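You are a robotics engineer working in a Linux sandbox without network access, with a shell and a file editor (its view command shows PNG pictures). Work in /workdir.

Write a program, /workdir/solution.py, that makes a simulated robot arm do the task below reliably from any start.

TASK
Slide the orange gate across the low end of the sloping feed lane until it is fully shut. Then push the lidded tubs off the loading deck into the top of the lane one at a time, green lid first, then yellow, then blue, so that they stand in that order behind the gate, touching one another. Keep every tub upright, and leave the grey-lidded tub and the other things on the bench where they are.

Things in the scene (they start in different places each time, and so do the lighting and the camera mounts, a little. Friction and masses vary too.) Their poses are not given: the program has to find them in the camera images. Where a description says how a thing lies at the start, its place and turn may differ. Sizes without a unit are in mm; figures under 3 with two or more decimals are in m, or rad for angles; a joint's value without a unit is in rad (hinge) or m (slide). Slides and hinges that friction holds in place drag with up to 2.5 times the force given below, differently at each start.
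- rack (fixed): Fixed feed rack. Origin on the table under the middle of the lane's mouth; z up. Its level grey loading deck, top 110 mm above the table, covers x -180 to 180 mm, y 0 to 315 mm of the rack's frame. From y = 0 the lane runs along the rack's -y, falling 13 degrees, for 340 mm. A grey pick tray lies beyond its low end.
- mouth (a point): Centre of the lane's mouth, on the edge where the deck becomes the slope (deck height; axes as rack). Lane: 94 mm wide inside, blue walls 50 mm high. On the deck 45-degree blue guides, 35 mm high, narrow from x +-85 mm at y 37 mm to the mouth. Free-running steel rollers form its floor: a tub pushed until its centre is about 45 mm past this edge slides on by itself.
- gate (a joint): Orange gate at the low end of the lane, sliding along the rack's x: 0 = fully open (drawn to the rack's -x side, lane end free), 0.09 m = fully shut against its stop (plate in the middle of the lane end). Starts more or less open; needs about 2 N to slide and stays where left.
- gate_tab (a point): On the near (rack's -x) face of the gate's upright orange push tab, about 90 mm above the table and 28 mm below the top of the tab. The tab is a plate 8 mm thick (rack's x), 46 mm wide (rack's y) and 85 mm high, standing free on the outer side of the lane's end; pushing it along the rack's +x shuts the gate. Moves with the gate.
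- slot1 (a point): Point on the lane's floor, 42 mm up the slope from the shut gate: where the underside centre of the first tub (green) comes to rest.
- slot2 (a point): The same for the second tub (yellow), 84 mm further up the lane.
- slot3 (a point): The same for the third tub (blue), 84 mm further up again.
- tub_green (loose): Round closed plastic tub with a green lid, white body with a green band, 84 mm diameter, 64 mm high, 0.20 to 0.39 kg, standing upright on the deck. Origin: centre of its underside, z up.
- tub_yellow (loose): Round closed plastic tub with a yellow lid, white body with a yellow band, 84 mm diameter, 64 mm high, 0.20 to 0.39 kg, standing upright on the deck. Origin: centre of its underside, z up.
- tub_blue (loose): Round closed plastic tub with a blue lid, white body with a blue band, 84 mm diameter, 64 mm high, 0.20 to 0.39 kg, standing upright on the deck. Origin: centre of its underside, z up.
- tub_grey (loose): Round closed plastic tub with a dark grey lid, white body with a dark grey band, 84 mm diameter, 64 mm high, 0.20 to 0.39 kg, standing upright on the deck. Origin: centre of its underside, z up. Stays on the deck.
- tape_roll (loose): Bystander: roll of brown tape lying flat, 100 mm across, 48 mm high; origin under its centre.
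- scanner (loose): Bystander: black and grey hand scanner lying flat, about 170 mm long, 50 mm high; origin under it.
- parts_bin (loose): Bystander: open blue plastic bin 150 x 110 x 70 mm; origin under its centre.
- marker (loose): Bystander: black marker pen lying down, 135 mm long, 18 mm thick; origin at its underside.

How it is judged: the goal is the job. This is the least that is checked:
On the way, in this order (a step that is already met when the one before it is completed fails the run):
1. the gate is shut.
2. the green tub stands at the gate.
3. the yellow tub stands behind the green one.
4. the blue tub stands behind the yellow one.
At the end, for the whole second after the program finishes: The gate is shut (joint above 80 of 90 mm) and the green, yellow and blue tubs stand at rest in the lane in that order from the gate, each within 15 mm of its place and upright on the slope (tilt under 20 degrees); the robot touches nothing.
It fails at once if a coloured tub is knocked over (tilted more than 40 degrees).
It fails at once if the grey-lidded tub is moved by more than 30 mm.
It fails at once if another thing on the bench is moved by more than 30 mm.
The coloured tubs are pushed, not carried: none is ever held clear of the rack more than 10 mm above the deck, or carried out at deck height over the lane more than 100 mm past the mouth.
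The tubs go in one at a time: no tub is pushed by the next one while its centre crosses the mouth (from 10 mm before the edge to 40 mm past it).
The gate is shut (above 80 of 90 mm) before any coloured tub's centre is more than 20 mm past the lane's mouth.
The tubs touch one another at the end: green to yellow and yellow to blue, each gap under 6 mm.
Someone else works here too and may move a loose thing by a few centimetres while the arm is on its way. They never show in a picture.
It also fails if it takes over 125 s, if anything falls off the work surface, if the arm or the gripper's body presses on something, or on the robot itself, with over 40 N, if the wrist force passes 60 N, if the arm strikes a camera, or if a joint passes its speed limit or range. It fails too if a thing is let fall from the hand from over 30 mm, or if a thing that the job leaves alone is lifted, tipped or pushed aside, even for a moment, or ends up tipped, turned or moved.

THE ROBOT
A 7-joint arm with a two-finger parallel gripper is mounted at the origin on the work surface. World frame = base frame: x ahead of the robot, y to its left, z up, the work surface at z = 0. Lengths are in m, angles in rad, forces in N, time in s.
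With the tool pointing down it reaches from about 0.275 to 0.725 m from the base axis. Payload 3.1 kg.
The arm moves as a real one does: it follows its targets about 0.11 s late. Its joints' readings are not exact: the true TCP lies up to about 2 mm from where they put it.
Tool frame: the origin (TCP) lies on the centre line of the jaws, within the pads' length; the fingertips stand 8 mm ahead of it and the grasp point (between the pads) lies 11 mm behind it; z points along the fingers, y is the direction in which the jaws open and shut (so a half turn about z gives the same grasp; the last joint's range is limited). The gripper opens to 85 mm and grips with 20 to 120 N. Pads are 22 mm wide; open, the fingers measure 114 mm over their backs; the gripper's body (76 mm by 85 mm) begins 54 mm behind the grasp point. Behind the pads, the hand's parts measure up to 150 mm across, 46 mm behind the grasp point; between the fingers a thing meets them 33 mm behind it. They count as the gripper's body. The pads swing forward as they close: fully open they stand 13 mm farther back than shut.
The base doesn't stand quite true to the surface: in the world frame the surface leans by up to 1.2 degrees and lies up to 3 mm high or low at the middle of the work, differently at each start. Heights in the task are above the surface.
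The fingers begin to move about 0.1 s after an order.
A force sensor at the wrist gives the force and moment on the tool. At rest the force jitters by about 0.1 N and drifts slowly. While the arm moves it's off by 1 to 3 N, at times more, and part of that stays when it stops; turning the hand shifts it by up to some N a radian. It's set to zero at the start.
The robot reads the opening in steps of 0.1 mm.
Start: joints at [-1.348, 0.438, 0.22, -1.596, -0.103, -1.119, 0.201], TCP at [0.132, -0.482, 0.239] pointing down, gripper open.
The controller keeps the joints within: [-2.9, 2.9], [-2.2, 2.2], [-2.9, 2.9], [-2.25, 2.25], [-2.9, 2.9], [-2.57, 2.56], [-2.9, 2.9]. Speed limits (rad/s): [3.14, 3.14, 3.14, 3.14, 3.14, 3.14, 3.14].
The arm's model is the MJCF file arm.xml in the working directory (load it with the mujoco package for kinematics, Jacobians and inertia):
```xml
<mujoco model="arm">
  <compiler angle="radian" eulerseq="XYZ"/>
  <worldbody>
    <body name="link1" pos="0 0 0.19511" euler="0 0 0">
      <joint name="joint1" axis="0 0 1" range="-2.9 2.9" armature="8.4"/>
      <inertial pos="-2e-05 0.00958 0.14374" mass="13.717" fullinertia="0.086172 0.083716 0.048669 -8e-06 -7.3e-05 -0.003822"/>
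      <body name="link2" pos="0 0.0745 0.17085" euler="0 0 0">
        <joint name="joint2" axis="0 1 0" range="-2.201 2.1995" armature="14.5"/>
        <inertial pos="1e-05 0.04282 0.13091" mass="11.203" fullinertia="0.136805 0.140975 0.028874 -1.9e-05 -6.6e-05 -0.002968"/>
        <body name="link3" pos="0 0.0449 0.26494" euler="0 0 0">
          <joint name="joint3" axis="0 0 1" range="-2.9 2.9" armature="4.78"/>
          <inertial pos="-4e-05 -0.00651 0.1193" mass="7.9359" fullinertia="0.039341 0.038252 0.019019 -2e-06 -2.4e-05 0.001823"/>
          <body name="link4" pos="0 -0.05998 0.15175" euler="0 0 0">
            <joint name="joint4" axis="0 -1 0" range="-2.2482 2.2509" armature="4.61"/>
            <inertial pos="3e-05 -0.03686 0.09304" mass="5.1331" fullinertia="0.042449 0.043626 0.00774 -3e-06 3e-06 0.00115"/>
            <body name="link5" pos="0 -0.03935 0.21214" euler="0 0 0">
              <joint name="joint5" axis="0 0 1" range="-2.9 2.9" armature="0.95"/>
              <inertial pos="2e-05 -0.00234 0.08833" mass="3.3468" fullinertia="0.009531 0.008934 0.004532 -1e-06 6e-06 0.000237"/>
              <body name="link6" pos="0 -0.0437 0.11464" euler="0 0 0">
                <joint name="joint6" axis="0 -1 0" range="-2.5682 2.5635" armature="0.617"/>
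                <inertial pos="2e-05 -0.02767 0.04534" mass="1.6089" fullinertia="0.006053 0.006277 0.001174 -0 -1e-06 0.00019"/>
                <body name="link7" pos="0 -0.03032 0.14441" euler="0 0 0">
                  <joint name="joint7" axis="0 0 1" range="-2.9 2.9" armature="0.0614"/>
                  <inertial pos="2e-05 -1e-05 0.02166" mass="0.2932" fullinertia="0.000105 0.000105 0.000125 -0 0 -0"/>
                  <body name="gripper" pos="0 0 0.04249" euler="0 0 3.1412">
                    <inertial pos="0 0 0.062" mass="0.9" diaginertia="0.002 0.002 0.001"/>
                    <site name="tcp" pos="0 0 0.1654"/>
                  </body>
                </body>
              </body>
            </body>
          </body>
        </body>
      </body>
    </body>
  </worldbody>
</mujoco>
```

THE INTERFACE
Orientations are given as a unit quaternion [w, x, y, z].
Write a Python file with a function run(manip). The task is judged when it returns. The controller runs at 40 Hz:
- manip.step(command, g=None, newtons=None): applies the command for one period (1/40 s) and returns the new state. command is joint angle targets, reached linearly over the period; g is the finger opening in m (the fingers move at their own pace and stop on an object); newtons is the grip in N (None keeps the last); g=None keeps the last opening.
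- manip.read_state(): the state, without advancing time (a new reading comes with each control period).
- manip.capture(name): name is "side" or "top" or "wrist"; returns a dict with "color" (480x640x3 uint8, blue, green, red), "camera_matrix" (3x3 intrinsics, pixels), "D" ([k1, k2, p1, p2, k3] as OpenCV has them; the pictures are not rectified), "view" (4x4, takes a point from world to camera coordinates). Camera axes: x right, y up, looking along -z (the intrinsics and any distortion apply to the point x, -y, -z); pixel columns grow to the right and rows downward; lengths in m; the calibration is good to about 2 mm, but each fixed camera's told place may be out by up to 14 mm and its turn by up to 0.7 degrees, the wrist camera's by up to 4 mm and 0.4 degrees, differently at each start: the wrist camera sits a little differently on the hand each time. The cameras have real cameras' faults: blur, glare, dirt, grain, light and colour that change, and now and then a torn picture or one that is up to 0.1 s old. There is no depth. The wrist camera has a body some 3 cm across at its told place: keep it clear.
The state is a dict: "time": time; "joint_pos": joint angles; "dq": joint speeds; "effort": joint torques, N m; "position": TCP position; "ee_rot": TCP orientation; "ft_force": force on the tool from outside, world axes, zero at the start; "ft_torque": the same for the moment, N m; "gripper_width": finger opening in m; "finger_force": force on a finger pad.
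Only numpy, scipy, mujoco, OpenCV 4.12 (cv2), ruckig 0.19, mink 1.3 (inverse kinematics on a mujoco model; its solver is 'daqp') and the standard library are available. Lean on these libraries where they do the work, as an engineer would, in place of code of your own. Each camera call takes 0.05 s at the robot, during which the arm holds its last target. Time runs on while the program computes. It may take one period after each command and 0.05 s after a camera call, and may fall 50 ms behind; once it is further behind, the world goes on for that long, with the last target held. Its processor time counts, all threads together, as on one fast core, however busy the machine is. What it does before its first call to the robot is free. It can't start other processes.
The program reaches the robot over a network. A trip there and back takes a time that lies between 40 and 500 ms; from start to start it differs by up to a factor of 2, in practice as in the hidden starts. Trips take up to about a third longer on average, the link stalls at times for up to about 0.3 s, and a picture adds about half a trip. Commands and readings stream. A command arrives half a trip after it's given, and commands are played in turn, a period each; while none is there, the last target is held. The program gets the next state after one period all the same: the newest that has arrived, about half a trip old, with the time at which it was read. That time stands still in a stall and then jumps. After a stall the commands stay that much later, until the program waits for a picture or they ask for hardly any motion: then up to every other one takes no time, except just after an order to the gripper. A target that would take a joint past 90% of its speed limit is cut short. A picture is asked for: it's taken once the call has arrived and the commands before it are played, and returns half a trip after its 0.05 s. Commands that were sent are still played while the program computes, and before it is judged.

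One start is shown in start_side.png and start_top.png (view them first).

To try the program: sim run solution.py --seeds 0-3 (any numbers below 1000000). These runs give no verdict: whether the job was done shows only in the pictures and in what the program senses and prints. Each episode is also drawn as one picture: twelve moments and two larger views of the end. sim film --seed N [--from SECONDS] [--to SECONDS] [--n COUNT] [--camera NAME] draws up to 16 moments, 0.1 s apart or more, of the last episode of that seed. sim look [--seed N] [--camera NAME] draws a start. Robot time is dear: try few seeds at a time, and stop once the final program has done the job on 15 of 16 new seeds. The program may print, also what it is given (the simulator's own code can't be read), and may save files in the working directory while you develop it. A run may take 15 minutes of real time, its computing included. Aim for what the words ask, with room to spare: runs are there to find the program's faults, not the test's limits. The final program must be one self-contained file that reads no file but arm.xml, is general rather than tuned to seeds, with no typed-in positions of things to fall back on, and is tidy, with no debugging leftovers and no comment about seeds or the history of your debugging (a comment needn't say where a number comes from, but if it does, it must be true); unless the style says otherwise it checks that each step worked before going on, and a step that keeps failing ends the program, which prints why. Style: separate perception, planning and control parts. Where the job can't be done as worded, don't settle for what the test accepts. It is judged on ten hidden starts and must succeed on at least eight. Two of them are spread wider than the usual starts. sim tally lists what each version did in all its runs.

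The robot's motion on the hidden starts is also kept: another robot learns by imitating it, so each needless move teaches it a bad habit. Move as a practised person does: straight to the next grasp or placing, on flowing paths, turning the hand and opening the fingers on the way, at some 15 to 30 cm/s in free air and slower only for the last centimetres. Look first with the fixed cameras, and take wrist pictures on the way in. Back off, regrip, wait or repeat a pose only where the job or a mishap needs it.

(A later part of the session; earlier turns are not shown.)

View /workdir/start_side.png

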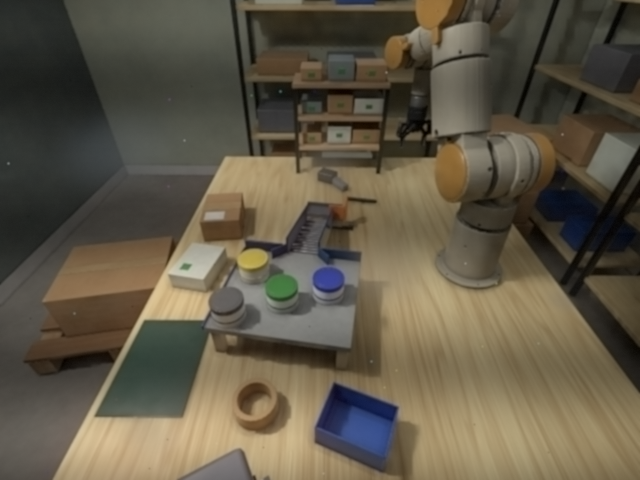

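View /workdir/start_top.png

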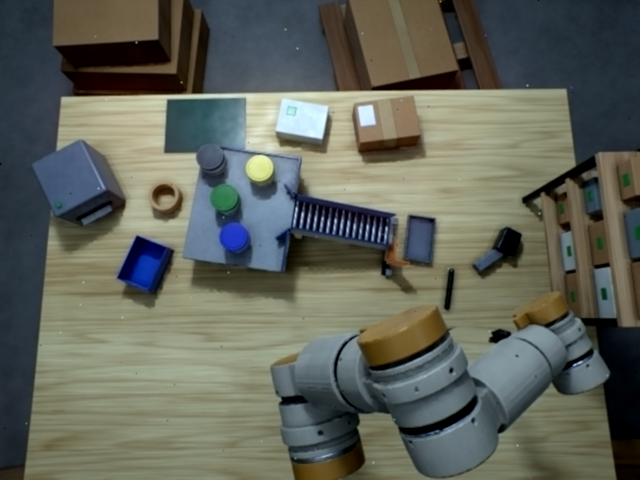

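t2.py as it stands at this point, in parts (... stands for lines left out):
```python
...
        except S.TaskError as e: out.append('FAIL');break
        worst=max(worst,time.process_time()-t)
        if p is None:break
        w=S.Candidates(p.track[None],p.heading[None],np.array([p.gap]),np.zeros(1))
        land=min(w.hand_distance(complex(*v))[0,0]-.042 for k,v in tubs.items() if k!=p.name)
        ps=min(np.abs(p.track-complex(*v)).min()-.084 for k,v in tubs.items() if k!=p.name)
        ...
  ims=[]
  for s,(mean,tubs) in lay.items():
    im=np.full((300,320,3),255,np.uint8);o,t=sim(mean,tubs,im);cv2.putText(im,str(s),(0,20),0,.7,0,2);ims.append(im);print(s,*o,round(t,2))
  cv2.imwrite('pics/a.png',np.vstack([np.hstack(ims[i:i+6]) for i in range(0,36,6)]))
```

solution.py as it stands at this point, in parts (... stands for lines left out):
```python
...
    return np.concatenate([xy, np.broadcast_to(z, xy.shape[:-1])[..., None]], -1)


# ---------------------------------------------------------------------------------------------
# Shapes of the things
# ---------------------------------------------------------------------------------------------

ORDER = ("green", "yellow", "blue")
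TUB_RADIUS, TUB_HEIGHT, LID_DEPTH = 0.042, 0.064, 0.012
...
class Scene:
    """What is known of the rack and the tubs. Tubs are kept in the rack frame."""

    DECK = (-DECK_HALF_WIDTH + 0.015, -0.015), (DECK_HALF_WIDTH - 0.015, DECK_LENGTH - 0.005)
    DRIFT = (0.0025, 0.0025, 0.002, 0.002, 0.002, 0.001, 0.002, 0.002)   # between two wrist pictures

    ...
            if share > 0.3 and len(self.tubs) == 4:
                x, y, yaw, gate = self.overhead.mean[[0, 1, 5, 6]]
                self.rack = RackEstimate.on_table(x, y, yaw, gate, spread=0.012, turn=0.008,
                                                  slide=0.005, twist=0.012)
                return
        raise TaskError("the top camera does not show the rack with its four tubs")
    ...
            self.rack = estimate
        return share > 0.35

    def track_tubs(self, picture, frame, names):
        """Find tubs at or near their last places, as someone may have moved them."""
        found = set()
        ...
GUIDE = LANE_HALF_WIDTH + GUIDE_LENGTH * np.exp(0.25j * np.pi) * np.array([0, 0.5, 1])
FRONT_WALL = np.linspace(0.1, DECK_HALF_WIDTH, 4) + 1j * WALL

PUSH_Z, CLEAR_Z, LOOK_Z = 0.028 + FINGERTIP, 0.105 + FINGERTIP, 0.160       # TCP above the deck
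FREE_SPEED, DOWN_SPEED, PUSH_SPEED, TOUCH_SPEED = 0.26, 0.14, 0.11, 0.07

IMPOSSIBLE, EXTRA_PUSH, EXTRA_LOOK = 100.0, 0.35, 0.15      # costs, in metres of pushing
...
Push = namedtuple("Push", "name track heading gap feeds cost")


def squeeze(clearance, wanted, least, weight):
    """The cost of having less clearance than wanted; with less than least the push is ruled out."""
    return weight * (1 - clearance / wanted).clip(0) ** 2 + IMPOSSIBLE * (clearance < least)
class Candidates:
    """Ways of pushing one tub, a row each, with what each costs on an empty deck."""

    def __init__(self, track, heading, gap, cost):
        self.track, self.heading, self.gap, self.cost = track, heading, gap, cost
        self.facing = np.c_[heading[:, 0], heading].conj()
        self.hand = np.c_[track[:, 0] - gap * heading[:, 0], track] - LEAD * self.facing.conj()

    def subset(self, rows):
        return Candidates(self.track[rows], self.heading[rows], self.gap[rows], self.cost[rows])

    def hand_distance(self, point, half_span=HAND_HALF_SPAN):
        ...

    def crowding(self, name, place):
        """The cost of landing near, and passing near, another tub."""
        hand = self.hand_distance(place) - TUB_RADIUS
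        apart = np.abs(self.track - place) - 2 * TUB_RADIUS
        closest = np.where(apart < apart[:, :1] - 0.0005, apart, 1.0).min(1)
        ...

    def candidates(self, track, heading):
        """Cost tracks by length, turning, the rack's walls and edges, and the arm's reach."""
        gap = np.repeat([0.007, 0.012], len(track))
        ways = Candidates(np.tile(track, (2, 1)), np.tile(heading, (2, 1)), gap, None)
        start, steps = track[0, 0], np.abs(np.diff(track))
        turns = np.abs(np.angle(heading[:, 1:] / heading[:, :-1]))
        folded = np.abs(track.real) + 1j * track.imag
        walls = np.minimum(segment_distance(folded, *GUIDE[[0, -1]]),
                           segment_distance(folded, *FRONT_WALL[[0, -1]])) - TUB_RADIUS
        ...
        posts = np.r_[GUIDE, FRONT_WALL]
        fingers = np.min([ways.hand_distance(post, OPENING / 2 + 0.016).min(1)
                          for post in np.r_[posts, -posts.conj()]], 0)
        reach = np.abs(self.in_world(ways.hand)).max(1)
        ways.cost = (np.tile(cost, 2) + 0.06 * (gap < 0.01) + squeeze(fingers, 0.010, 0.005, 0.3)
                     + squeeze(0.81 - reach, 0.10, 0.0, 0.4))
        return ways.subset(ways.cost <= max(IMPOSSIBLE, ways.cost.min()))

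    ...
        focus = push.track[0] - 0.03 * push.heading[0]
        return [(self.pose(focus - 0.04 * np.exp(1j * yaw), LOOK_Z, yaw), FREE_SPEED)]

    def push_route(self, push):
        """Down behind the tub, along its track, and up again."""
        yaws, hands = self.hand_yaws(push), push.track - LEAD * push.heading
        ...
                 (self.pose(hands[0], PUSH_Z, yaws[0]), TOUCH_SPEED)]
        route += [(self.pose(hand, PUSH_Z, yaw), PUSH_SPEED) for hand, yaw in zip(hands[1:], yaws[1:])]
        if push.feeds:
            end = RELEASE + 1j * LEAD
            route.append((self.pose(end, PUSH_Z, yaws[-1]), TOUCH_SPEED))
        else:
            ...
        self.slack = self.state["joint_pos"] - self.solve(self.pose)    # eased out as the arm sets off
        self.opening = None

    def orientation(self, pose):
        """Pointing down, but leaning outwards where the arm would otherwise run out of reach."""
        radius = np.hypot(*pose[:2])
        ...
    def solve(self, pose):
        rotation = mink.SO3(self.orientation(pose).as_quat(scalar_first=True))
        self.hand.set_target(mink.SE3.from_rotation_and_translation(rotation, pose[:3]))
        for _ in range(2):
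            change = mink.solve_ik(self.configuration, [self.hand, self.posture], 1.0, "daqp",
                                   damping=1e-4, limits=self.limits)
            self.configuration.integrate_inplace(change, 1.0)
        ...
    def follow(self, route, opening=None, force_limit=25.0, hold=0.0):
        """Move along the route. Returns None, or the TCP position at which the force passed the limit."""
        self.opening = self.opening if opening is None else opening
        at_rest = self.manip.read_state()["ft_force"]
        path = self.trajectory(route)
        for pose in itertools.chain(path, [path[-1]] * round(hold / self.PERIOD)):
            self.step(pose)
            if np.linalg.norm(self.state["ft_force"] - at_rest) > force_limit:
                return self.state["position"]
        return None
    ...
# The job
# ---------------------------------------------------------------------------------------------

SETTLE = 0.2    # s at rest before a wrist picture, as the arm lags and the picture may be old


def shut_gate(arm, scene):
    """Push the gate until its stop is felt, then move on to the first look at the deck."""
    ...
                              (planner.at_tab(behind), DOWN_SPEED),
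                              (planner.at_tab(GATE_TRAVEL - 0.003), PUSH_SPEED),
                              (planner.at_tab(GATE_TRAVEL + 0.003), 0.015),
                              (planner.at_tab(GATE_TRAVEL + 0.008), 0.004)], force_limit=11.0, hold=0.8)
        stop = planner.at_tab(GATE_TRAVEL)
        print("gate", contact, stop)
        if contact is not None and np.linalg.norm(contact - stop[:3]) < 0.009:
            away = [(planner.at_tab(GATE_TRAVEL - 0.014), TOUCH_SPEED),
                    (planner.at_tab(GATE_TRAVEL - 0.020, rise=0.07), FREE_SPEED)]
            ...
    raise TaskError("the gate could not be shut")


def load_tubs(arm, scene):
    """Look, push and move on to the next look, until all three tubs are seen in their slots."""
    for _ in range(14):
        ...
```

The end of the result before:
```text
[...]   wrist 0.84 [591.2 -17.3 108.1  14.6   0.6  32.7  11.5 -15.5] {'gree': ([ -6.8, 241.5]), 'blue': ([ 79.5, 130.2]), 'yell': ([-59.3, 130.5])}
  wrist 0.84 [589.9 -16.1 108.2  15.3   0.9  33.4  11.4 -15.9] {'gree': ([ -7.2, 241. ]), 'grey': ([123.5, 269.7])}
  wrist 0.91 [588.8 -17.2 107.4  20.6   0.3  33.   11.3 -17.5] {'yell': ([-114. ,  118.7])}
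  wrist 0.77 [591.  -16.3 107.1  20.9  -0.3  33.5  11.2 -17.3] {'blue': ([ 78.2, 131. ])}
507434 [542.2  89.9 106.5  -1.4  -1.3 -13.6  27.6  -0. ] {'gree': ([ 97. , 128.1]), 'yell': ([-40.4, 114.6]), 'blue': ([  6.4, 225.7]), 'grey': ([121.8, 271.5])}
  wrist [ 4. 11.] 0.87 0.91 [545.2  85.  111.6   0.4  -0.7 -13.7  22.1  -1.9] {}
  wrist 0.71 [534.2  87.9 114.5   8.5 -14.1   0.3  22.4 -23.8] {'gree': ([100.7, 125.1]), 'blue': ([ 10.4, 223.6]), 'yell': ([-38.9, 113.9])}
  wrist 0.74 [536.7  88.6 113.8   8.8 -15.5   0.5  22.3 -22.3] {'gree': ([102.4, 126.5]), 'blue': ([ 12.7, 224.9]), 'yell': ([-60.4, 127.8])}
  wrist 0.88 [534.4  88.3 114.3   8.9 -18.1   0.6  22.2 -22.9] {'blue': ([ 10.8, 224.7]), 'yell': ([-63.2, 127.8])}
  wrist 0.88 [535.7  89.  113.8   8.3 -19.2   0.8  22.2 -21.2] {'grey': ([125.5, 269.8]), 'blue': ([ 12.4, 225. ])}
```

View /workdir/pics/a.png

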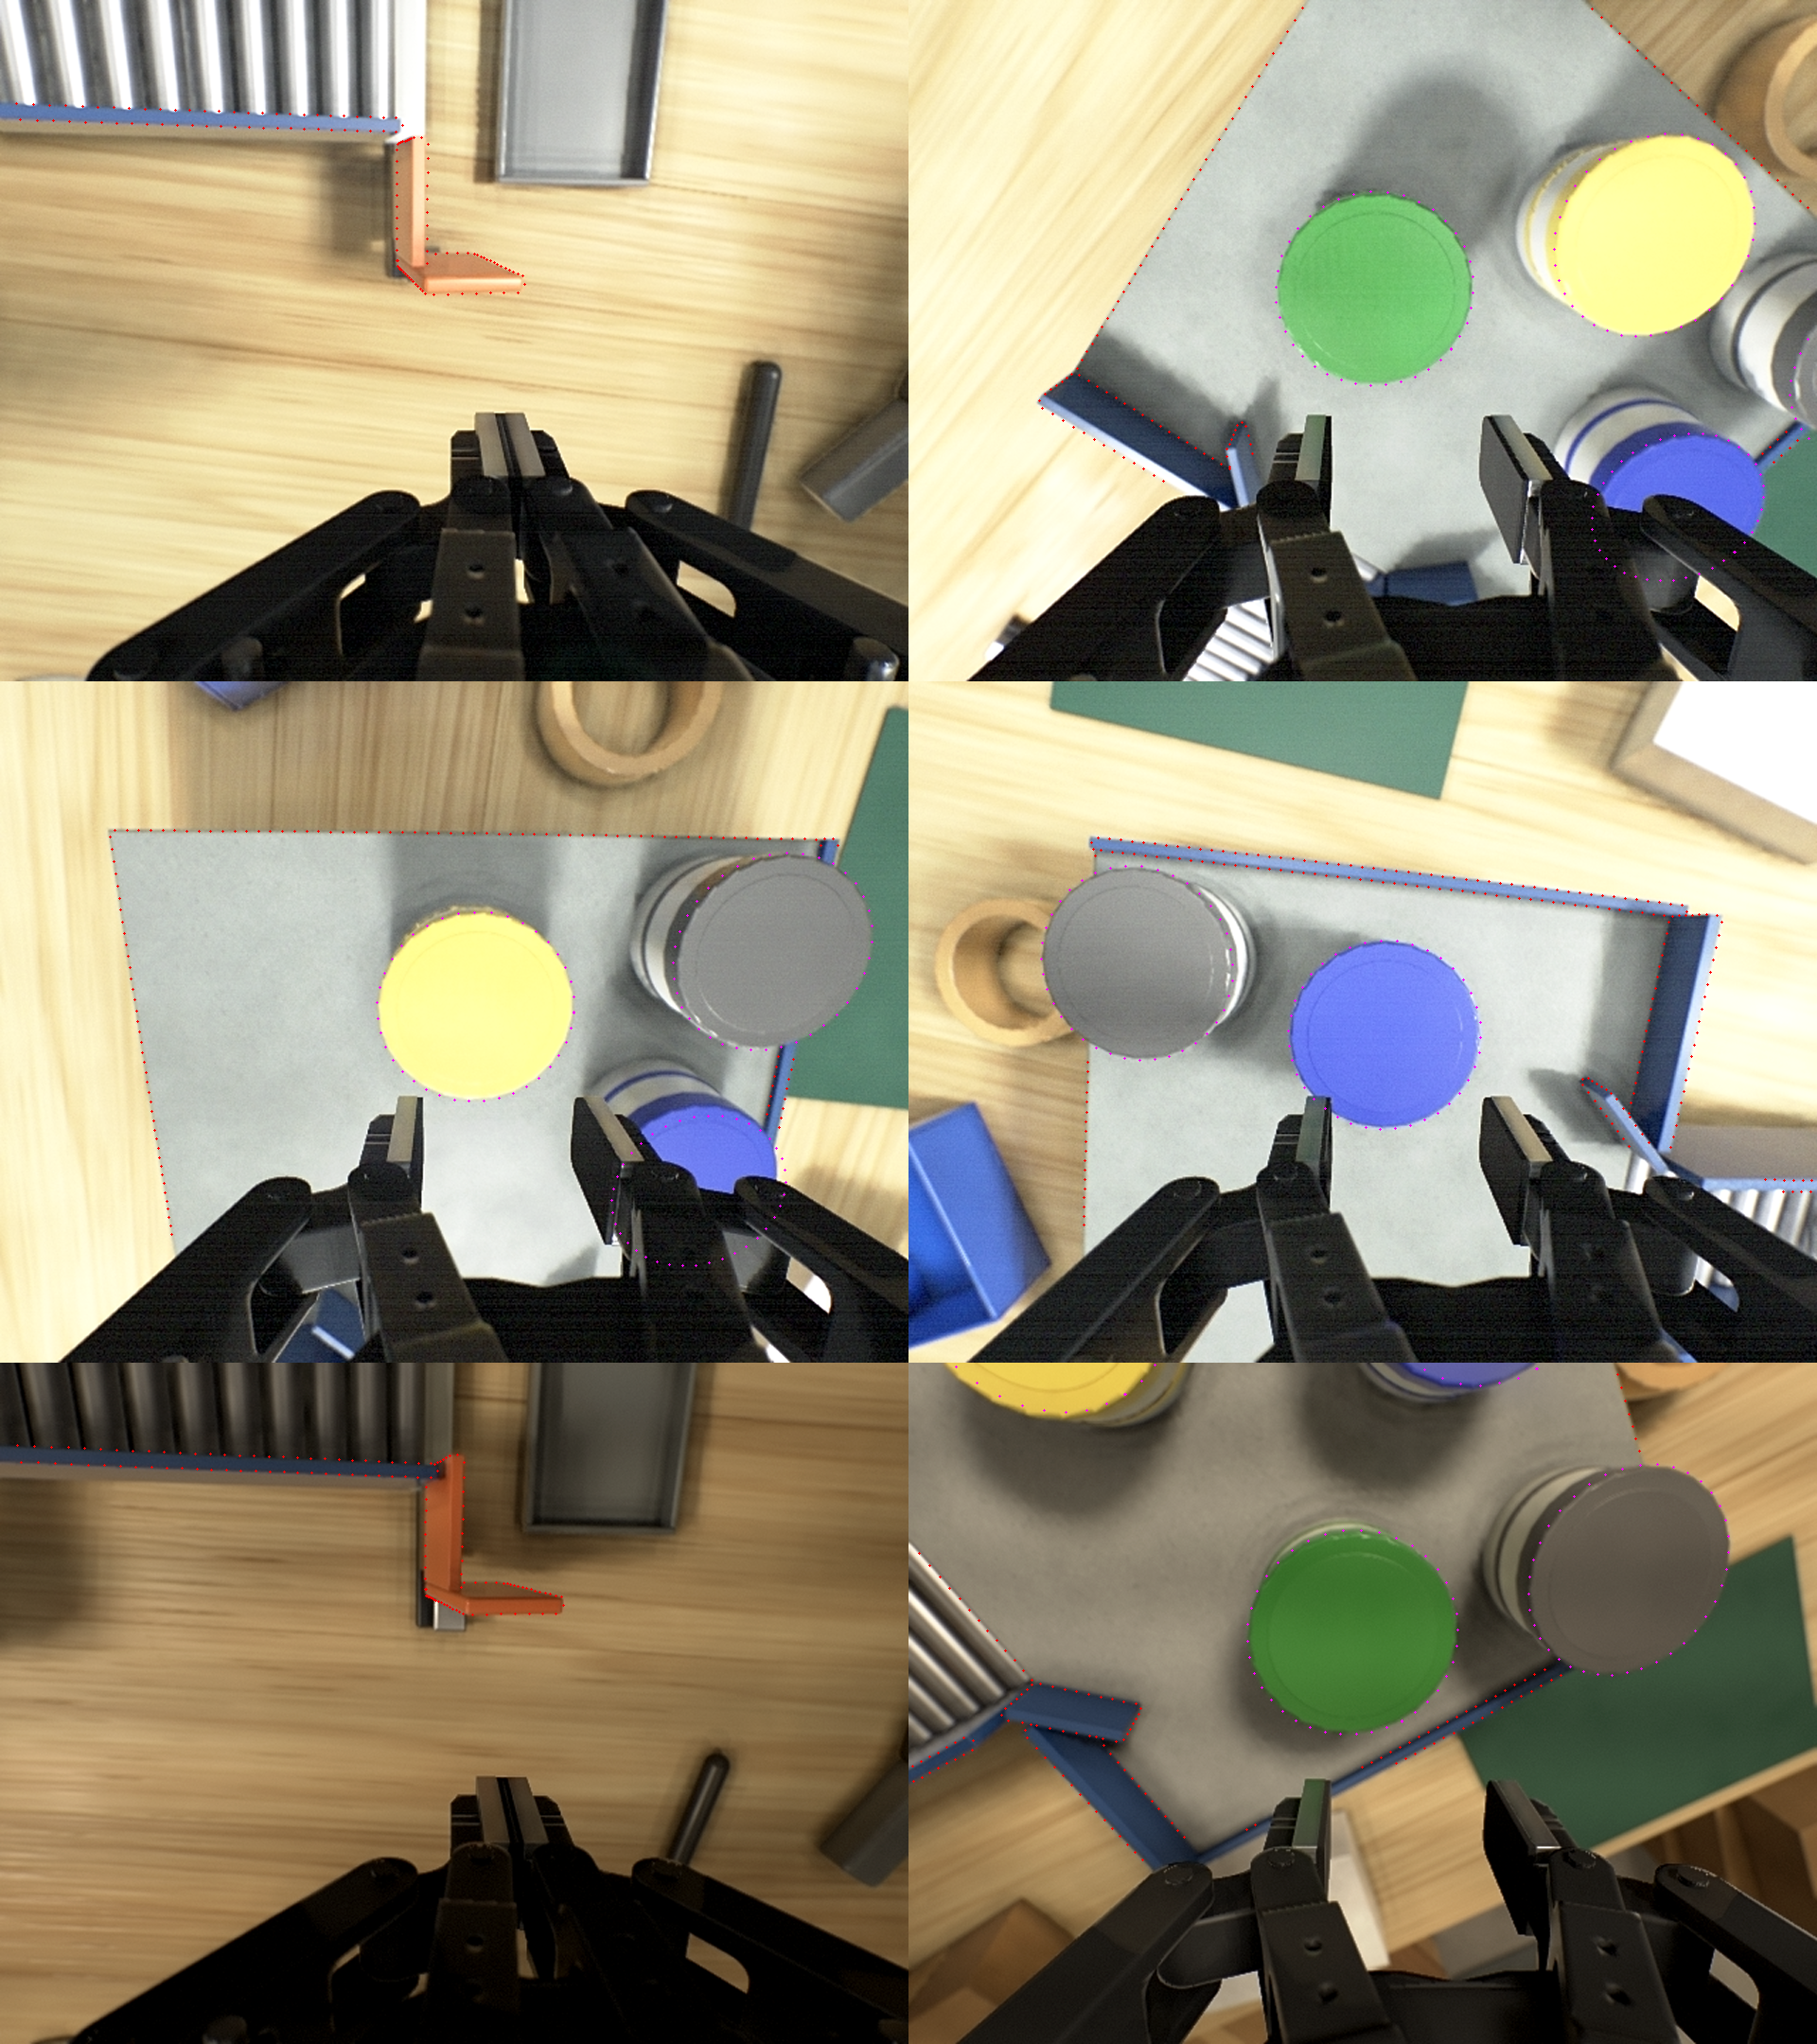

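```bash
cd /workdir; python - <<'E'
s=open('solution.py').read()
def rep(a,b):
    global s
    assert s.count(a)==1,(a,s.count(a)); s=s.replace(a,b)
def between(a,b,new):
    global s
    i=s.index(a);j=s.index(b,i);s=s[:i]+new+s[j:]
rep("twist=0.012","twist=0.02")
rep("DECK = (-DECK_HALF_WIDTH + 0.015, -0.015), (DECK_HALF_WIDTH - 0.015, DECK_LENGTH - 0.005)","DECK = (-DECK_HALF_WIDTH + 0.005, -0.07), (DECK_HALF_WIDTH - 0.025, DECK_LENGTH - 0.005)  # and the mouth")
between("    def track_tubs(","\n\n# ----------------------------------------------------------------------------","""    def gate_pushed(self):
        \"\"\"The gate is now taken to be shut, but is looked for along all its travel.\"\"\"
        self.rack = self.rack.loosened(GATE_TRAVEL / 3 * np.eye(8)[6])
        self.rack = RackEstimate(np.r_[self.rack.mean[:6], GATE_TRAVEL, self.rack.mean[7]], self.rack.covariance)

    def track_tubs(self, picture, frame, names, within=0.06):
        \"\"\"Find tubs near their last places, as someone may have moved them. Returns those found.\"\"\"
        found = set()
        for name in names:
            low, high = np.clip(self.tubs[name] + [[-within], [within]], *self.DECK)
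            taken = [self.tubs[other] for other in ORDER if other in self.tubs] if name == "grey" else ()
            centre = find_lid(picture, frame, name, low, high, taken)
            if centre is not None:
                self.tubs[name] = centre
                found.add(name)
        return found

    def waiting(self):
        return [name for name in ORDER if name in self.tubs]

    def look_at_deck(self, within=0.06):
        \"\"\"Measure the rack and the tubs under the hand with the wrist camera.\"\"\"
        picture = Picture(self.manip.capture("wrist"), self.tips_shift)
        estimate, share = fit_rack(picture, self.rack.loosened(self.DRIFT), self.tubs.values())
        if share > 0.25:
            self.rack = estimate
        frame = self.rack.seen_in(picture)
        self.seen = self.track_tubs(picture, frame, self.waiting(), within)
        self.seen |= self.track_tubs(picture, frame, ["grey"])

    def look_at_lane(self):
        \"\"\"Check the lane with the top camera. Returns the first tub pushed in that is not in its slot.\"\"\"
        picture, frame = Picture(self.manip.capture("top")), self.overhead.frame
        self.track_tubs(picture, frame, self.waiting())
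        ahead = None
        for name in (name for name in ORDER if name not in self.tubs):
            slot = np.array([0, SLOTS[name]])
            centre = find_lid(picture, frame @ SLOPE, name, slot - (0.012, 0.03), slot + (0.012, 0.03))
            if centre is None or abs(centre[1] - slot[1]) > 0.018:
                return name
            if ahead is not None and np.linalg.norm(centre - ahead) > 2 * TUB_RADIUS + 0.008:
                return name
            ahead = centre
        return None

    def search(self, name):
        \"\"\"Look for a tub all over the deck and in the mouth with both cameras. True if it is there.\"\"\"
        self.tubs.setdefault(name, np.zeros(2))
        from_above = self.track_tubs(Picture(self.manip.capture("top")), self.overhead.frame, [name], np.inf)
        self.look_at_deck(np.inf)
        return name in from_above | self.seen
""")
# planner
rep("""    def __init__(self, track, heading, gap, cost):
        self.track, self.heading, self.gap, self.cost = track, heading, gap, cost
""","""    def __init__(self, track, heading, gap, margin, cost=None):
        self.track, self.heading, self.gap, self.margin, self.cost = track, heading, gap, margin, cost
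""")
rep("return Candidates(self.track[rows], self.heading[rows], self.gap[rows], self.cost[rows])","return Candidates(*(a[rows] for a in (self.track, self.heading, self.gap, self.margin, self.cost)))")
rep("hand = self.hand_distance(place) - TUB_RADIUS","hand = self.hand_distance(place) - self.margin[:, None] - TUB_RADIUS")
rep("""        gap = np.repeat([0.007, 0.012], len(track))
        ways = Candidates(np.tile(track, (2, 1)), np.tile(heading, (2, 1)), gap, None)
""","""        gap = np.repeat([0.007, 0.012], len(track))
        reach = np.tile(np.abs(self.in_world(track - (LEAD + 0.012) * heading)).max(1), 2)
        margin = 0.05 * (reach - UPRIGHT_REACH).clip(0)     # leaning fingers need more room
        ways = Candidates(np.tile(track, (2, 1)), np.tile(heading, (2, 1)), gap + margin, margin)
""")
rep("        reach = np.abs(self.in_world(ways.hand)).max(1)\n","")
rep("squeeze(0.81 - reach, 0.10, 0.0, 0.4)","squeeze(LEANING_REACH - reach, LEANING_REACH - UPRIGHT_REACH, 0.0, 0.6)")
rep("\nPUSH_Z, CLEAR_Z, LOOK_Z","UPRIGHT_REACH, LEANING_REACH = 0.70, 0.85\n\nPUSH_Z, CLEAR_Z, LOOK_Z")
rep("end = RELEASE + 1j * LEAD","end = 1j * (min(RELEASE.imag, push.track[-1].imag) + LEAD)")
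rep("""    def push_route(self""","""    def to_overview(self):
        \"\"\"To where the two cameras between them see the whole deck and the lane.\"\"\"
        return [(self.pose(0.11j, LOOK_Z + 0.09, np.pi / 2), FREE_SPEED)]

    def push_route(self""")
# arm
between("    def orientation(self, pose):","        for _ in range(2):\n            change",'''    def target(self, pose):
        """Pointing down, but leaning outwards about the pads where the arm would run out of reach."""
        radius = np.hypot(*pose[:2])
        outwards = np.r_[pose[:2], 0] / radius
        upright = np.sqrt(self.WRIST_REACH ** 2 - (pose[2] + self.HAND_LENGTH - self.SHOULDER_HEIGHT) ** 2)
        lean = 0.008 * np.logaddexp(0, (radius - upright) / 0.008) / (self.HAND_LENGTH - 0.03)
        turn = Rotation.from_rotvec(lean * np.cross(outwards, (0, 0, 1))) * Rotation.from_euler("xz", (np.pi, pose[3]))
        return mink.SE3.from_rotation_and_translation(mink.SO3(turn.as_quat(scalar_first=True)),
                                                      pose[:3] + 0.015 * lean * outwards)

    def solve(self, pose):
        self.hand.set_target(self.target(pose))
''')
rep("""        at_rest = self.manip.read_state()["ft_force"]
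""","""        force = at_rest = self.manip.read_state()["ft_force"]
""")
rep("""            if np.linalg.norm(self.state["ft_force"] - at_rest) > force_limit:""","""            force = (force + self.state["ft_force"]) / 2
            if np.linalg.norm(force - at_rest) > force_limit:""")
rep("force_limit=11.0","force_limit=12.0")
rep("""        stop = planner.at_tab(GATE_TRAVEL)
""","""        scene.gate_pushed()
        stop = planner.at_tab(GATE_TRAVEL)
""")
rep("stop[:3]) < 0.009","stop[:3]) < 0.007")
between("def load_tubs","def run(",'''def find_again(arm, scene, name):
    """After a mishap: look over the whole rack for a tub that is not where it should be."""
    print(f"The {name} tub is not where it should be; looking for it.")
    arm.follow(Planner(scene.rack).to_overview())
    if name not in scene.tubs and scene.look_at_lane() is None:
        return
    if not any(scene.search(name) for _ in range(2)):
        raise TaskError(f"the {name} tub is neither in its slot nor to be found on the deck")


def load_tubs(arm, scene):
    """Look, push and move on to the next look, until all three tubs are seen in their slots."""
    unseen = 0
    while arm.state["time"] < TIME_LIMIT:
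        astray = scene.look_at_lane() and scene.look_at_lane()      # one bad picture proves nothing
        if astray:
            find_again(arm, scene, astray)
        if not scene.waiting():
            return
        scene.look_at_deck()
        planner = Planner(scene.rack)
        push, route = planner.next_push(scene.tubs, scene.seen), []
        print(round(arm.manip.read_state()["time"], 1), push.name, push.feeds, round(push.cost, 2), scene.seen, {k: (v * 1000).round().tolist() for k, v in scene.tubs.items()})
        unseen = 0 if push.name in scene.seen else unseen + 1
        if unseen > 6:
            raise TaskError(f"the wrist camera does not make out the {push.name} tub")
        if unseen in (2, 4):
            find_again(arm, scene, push.name)
            continue
        if not unseen:
            route = planner.push_route(push)
            scene.tubs = after(scene.tubs, push)
            push = planner.next_push(scene.tubs)
        contact = arm.follow(route + planner.to_look(push))
        if contact is not None:
            print("The hand met something; backing off to look again.")
            arm.back_off(contact, planner.pose(0j, LOOK_Z, 0.0)[2])
    raise TaskError("the tubs are still not all in the lane, and time is running out")


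''')
rep("may be old\n","may be old\nTIME_LIMIT = 110.0  # s, after which no push is begun\n")
rep("def squeeze(",'''def after(tubs, push):
    """Where the tubs on the deck should stand once the push is done."""
    if push.feeds:
        return {name: centre for name, centre in tubs.items() if name != push.name}
    return {**tubs, push.name: np.array([push.track[-1].real, push.track[-1].imag])}


def squeeze(''')
open('solution.py','w').write(s)
s=open('t2.py').read().replace("np.array([p.gap]),np.zeros(1)","np.array([p.gap]),np.zeros(1),np.zeros(1)");open('t2.py','w').write(s)
E
cat > t4.py <<'E'
from t2 import *
import re,sys
from multiprocessing import Pool
def case(k):
    r=np.random.default_rng(k);mean,tubs=list(lay.values())[k%60];mean=mean.copy()
    if k%2: mean[0]=r.uniform(.45,.64);mean[1]=r.uniform(-.13,.19);mean[5]=r.uniform(-.5,.5)
    while 1:
        t=dict(tubs);n=r.choice(list(t));t[n]=t[n]+S.unit(r.uniform(0,6.3))*r.uniform(.02,.05)
        if all(np.linalg.norm(t[n]-v)>.087 for q,v in t.items() if q!=n) and abs(t[n][0])<.137 and .07<t[n][1]<.28:break
    im=np.full((300,320,3),255,np.uint8);o,tm=sim(mean,t,im);cv2.putText(im,str(k),(0,20),0,.7,0,2);return k,o,tm,im
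if __name__=='__main__':
    R=Pool(4).map(case,range(600));bad=[]
    for k,o,tm,im in R:
        s=' '.join(o);l=[int(x) for x in re.findall(r'l(-?\d+)',s)];p=[int(x) for x in re.findall(r'p(-?\d+)',s)]
        if 'FAIL' in s or min(l)<8 or min(p)<2 or s.count('SHOVE')>1: print(k,s);bad.append(im)
    print(np.bincount([len(o) for k,o,tm,im in R]),max(r[2] for r in R))
    bad=(bad+[0*bad[0]]*24)[:24];cv2.imwrite('pics/a.png',np.vstack([np.hstack(bad[i:i+6]) for i in range(0,24,6)]))
E
export OMP_NUM_THREADS=1; python t1.py > t1.out; grep -c XXX t1.out; python t4.py
```

View /workdir/pics/a.png

```text
0
2 g-SHOVE(l24 p7 r599 g12) g-SHOVE(l28 p8 r616 g12) g-SHOVE(l31 p9 r632 g12) b-SHOVE(l6 p10 r676 g12) y-SHOVE(l12 p9 r620 g12) y-SHOVE(l29 p22 r555 g12) y-SHOVE(l80 p16 r541 g12) y-SHOVE(l14 p16 r585 g12) y-SHOVE(l49 p19 r547 g12) FAIL-LOOP
5 b-SHOVE(l5 p6 r655 g7) g(l19 p7 r732 g13) y(l37 p71 r763 g15) b(l206 p162 r630 g12)
14 g-SHOVE(l28 p-2 r734 g13) y-SHOVE(l13 p50 r609 g12) y-SHOVE(l66 p108 r563 g12) y-SHOVE(l79 p120 r550 g12) b-SHOVE(l12 p-2 r712 g7) g(l23 p16 r717 g13) y(l75 p20 r601 g12) b(l137 p130 r601 g12)
41 b-SHOVE(l124 p29 r665 g12) b-SHOVE(l109 p16 r674 g12) b-SHOVE(l14 p16 r701 g12) b-SHOVE(l22 p21 r696 g12) b-SHOVE(l56 p22 r685 g12) b-SHOVE(l32 p22 r702 g12) b-SHOVE(l38 p24 r708 g12) g(l50 p17 r852 g19) FAIL
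56 FAIL
67 g(l38 p7 r557 g12) FAIL
116 FAIL
117 g(l30 p27 r752 g14) y(l44 p49 r610 g12) FAIL
118 g(l86 p49 r573 g12) y(l7 p9 r661 g7) b(l21 p53 r692 g12)
121 g(l53 p36 r552 g12) FAIL
123 y-SHOVE(l8 p11 r711 g7) b-SHOVE(l42 p59 r618 g12) g(l44 p12 r688 g12) b-SHOVE(l94 p136 r586 g12) y(l31 p14 r816 g17) b(l228 p179 r598 g12)
141 b-SHOVE(l12 p50 r720 g12) g(l32 p20 r710 g12) b-SHOVE(l39 p75 r743 g13) y(l83 p20 r837 g18) b(l104 p93 r810 g17)
142 g-SHOVE(l16 p8 r669 g12) y-SHOVE(l8 p16 r676 g12) b-SHOVE(l146 p49 r490 g12) b-SHOVE(l22 p49 r592 g12) b-SHOVE(l18 p59 r581 g12) b-SHOVE(l31 p72 r547 g12) b-SHOVE(l138 p76 r467 g12) b-SHOVE(l146 p64 r499 g12) b-SHOVE(l152 p49 r490 g12) FAIL-LOOP
145 g(l6 p9 r630 g7) y(l22 p38 r543 g12) b(l184 p158 r543 g12)
155 g(l52 p42 r551 g12) b-SHOVE(l23 p53 r656 g12) FAIL
156 b-SHOVE(l46 p88 r585 g12) y-SHOVE(l10 p19 r684 g12) g(l26 p13 r685 g12) y(l20 p18 r795 g16) b(l227 p179 r604 g12)
159 g(l88 p48 r621 g12) y-SHOVE(l22 p10 r729 g13) b-SHOVE(l37 p69 r732 g13) y(l23 p12 r749 g14) b(l120 p104 r801 g16)
176 FAIL
183 b-SHOVE(l29 p59 r669 g12) g(l47 p15 r758 g14) y-SHOVE(l27 p15 r739 g13) y(l29 p17 r839 g18) b(l208 p149 r656 g12)
216 b-SHOVE(l26 p63 r587 g12) g(l40 p11 r669 g12) y-SHOVE(l30 p6 r687 g12) FAIL
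236 b-SHOVE(l32 p17 r681 g12) FAIL
255 y-SHOVE(l15 p32 r598 g12) g(l21 p26 r737 g13) y(l28 p32 r593 g12) FAIL
271 g(l22 p15 r720 g12) y(l154 p99 r624 g12) FAIL
293 b-SHOVE(l28 p61 r665 g12) b-SHOVE(l151 p58 r567 g12) b-SHOVE(l16 p58 r671 g12) b-SHOVE(l28 p70 r657 g12) b-SHOVE(l171 p68 r553 g12) b-SHOVE(l39 p68 r646 g12) b-SHOVE(l43 p78 r648 g12) b-SHOVE(l68 p92 r610 g12) b-SHOVE(l68 p100 r625 g12) FAIL-LOOP
296 FAIL
302 b-SHOVE(l11 p12 r687 g12) y-SHOVE(l24 p37 r602 g12) g(l70 p11 r638 g12) y(l165 p63 r591 g12) b(l31 p42 r779 g15)
315 b-SHOVE(l15 p24 r715 g12) g-SHOVE(l27 p13 r751 g14) y-SHOVE(l5 p9 r686 g12) g(l39 p25 r830 g18) y(l25 p12 r687 g12) b(l44 p24 r780 g15)
333 b-SHOVE(l13 p35 r738 g13) y-SHOVE(l55 p45 r658 g12) g(l33 p19 r846 g19) y(l43 p49 r650 g12) b(l102 p84 r712 g12)
356 FAIL
362 y-SHOVE(l5 p31 r594 g7) b-SHOVE(l25 p56 r638 g12) g(l37 p10 r661 g12) y(l207 p39 r591 g12) b(l46 p80 r716 g12)
373 g(l28 p27 r619 g12) FAIL
374 y-SHOVE(l26 p55 r616 g12) b-SHOVE(l22 p20 r644 g12) g(l18 p14 r775 g15) y(l99 p99 r601 g12) b(l45 p19 r698 g12)
375 y-SHOVE(l68 p26 r669 g12) FAIL
377 g(l26 p12 r671 g12) y-SHOVE(l24 p5 r607 g12) FAIL
380 g(l28 p18 r772 g15) y(l111 p65 r594 g12) FAIL
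388 g(l25 p10 r730 g13) FAIL
416 FAIL
423 b-SHOVE(l13 p35 r526 g12) y-SHOVE(l13 p39 r576 g12) g(l20 p10 r556 g12) y(l24 p58 r671 g12) b(l195 p156 r546 g12)
434 y-SHOVE(l40 p55 r613 g12) FAIL
466 y-SHOVE(l28 p67 r501 g12) g(l9 p7 r571 g12) y(l173 p82 r532 g12) b-SHOVE(l27 p13 r663 g12) b(l23 p31 r566 g12)
467 FAIL
476 FAIL
494 y-SHOVE(l36 p29 r593 g12) y-SHOVE(l69 p27 r550 g12) y-SHOVE(l49 p25 r538 g12) y-SHOVE(l14 p25 r599 g12) y-SHOVE(l102 p20 r513 g12) y-SHOVE(l45 p19 r571 g12) y-SHOVE(l20 p19 r562 g12) y-SHOVE(l73 p16 r547 g12) y-SHOVE(l43 p15 r547 g12) FAIL-LOOP
515 g(l52 p42 r552 g12) FAIL
528 b-SHOVE(l23 p50 r462 g12) b-SHOVE(l101 p53 r459 g12) b-SHOVE(l141 p38 r417 g12) b-SHOVE(l101 p27 r451 g12) b-SHOVE(l23 p27 r505 g12) b-SHOVE(l115 p18 r425 g12) b-SHOVE(l17 p18 r475 g12) b-SHOVE(l35 p23 r502 g12) b-SHOVE(l48 p23 r453 g12) FAIL-LOOP
536 FAIL
550 g(l5 p5 r601 g12) y(l19 p11 r670 g12) b(l35 p67 r723 g13)
562 g(l46 p10 r625 g12) b-SHOVE(l96 p126 r581 g12) FAIL
596 b-SHOVE(l29 p10 r677 g12) FAIL
597 g(l20 p13 r782 g15) y(l67 p62 r608 g12) FAIL
[  0   9   9 444 119  10   2   0   1   1   5] 0.3596226100000006
```

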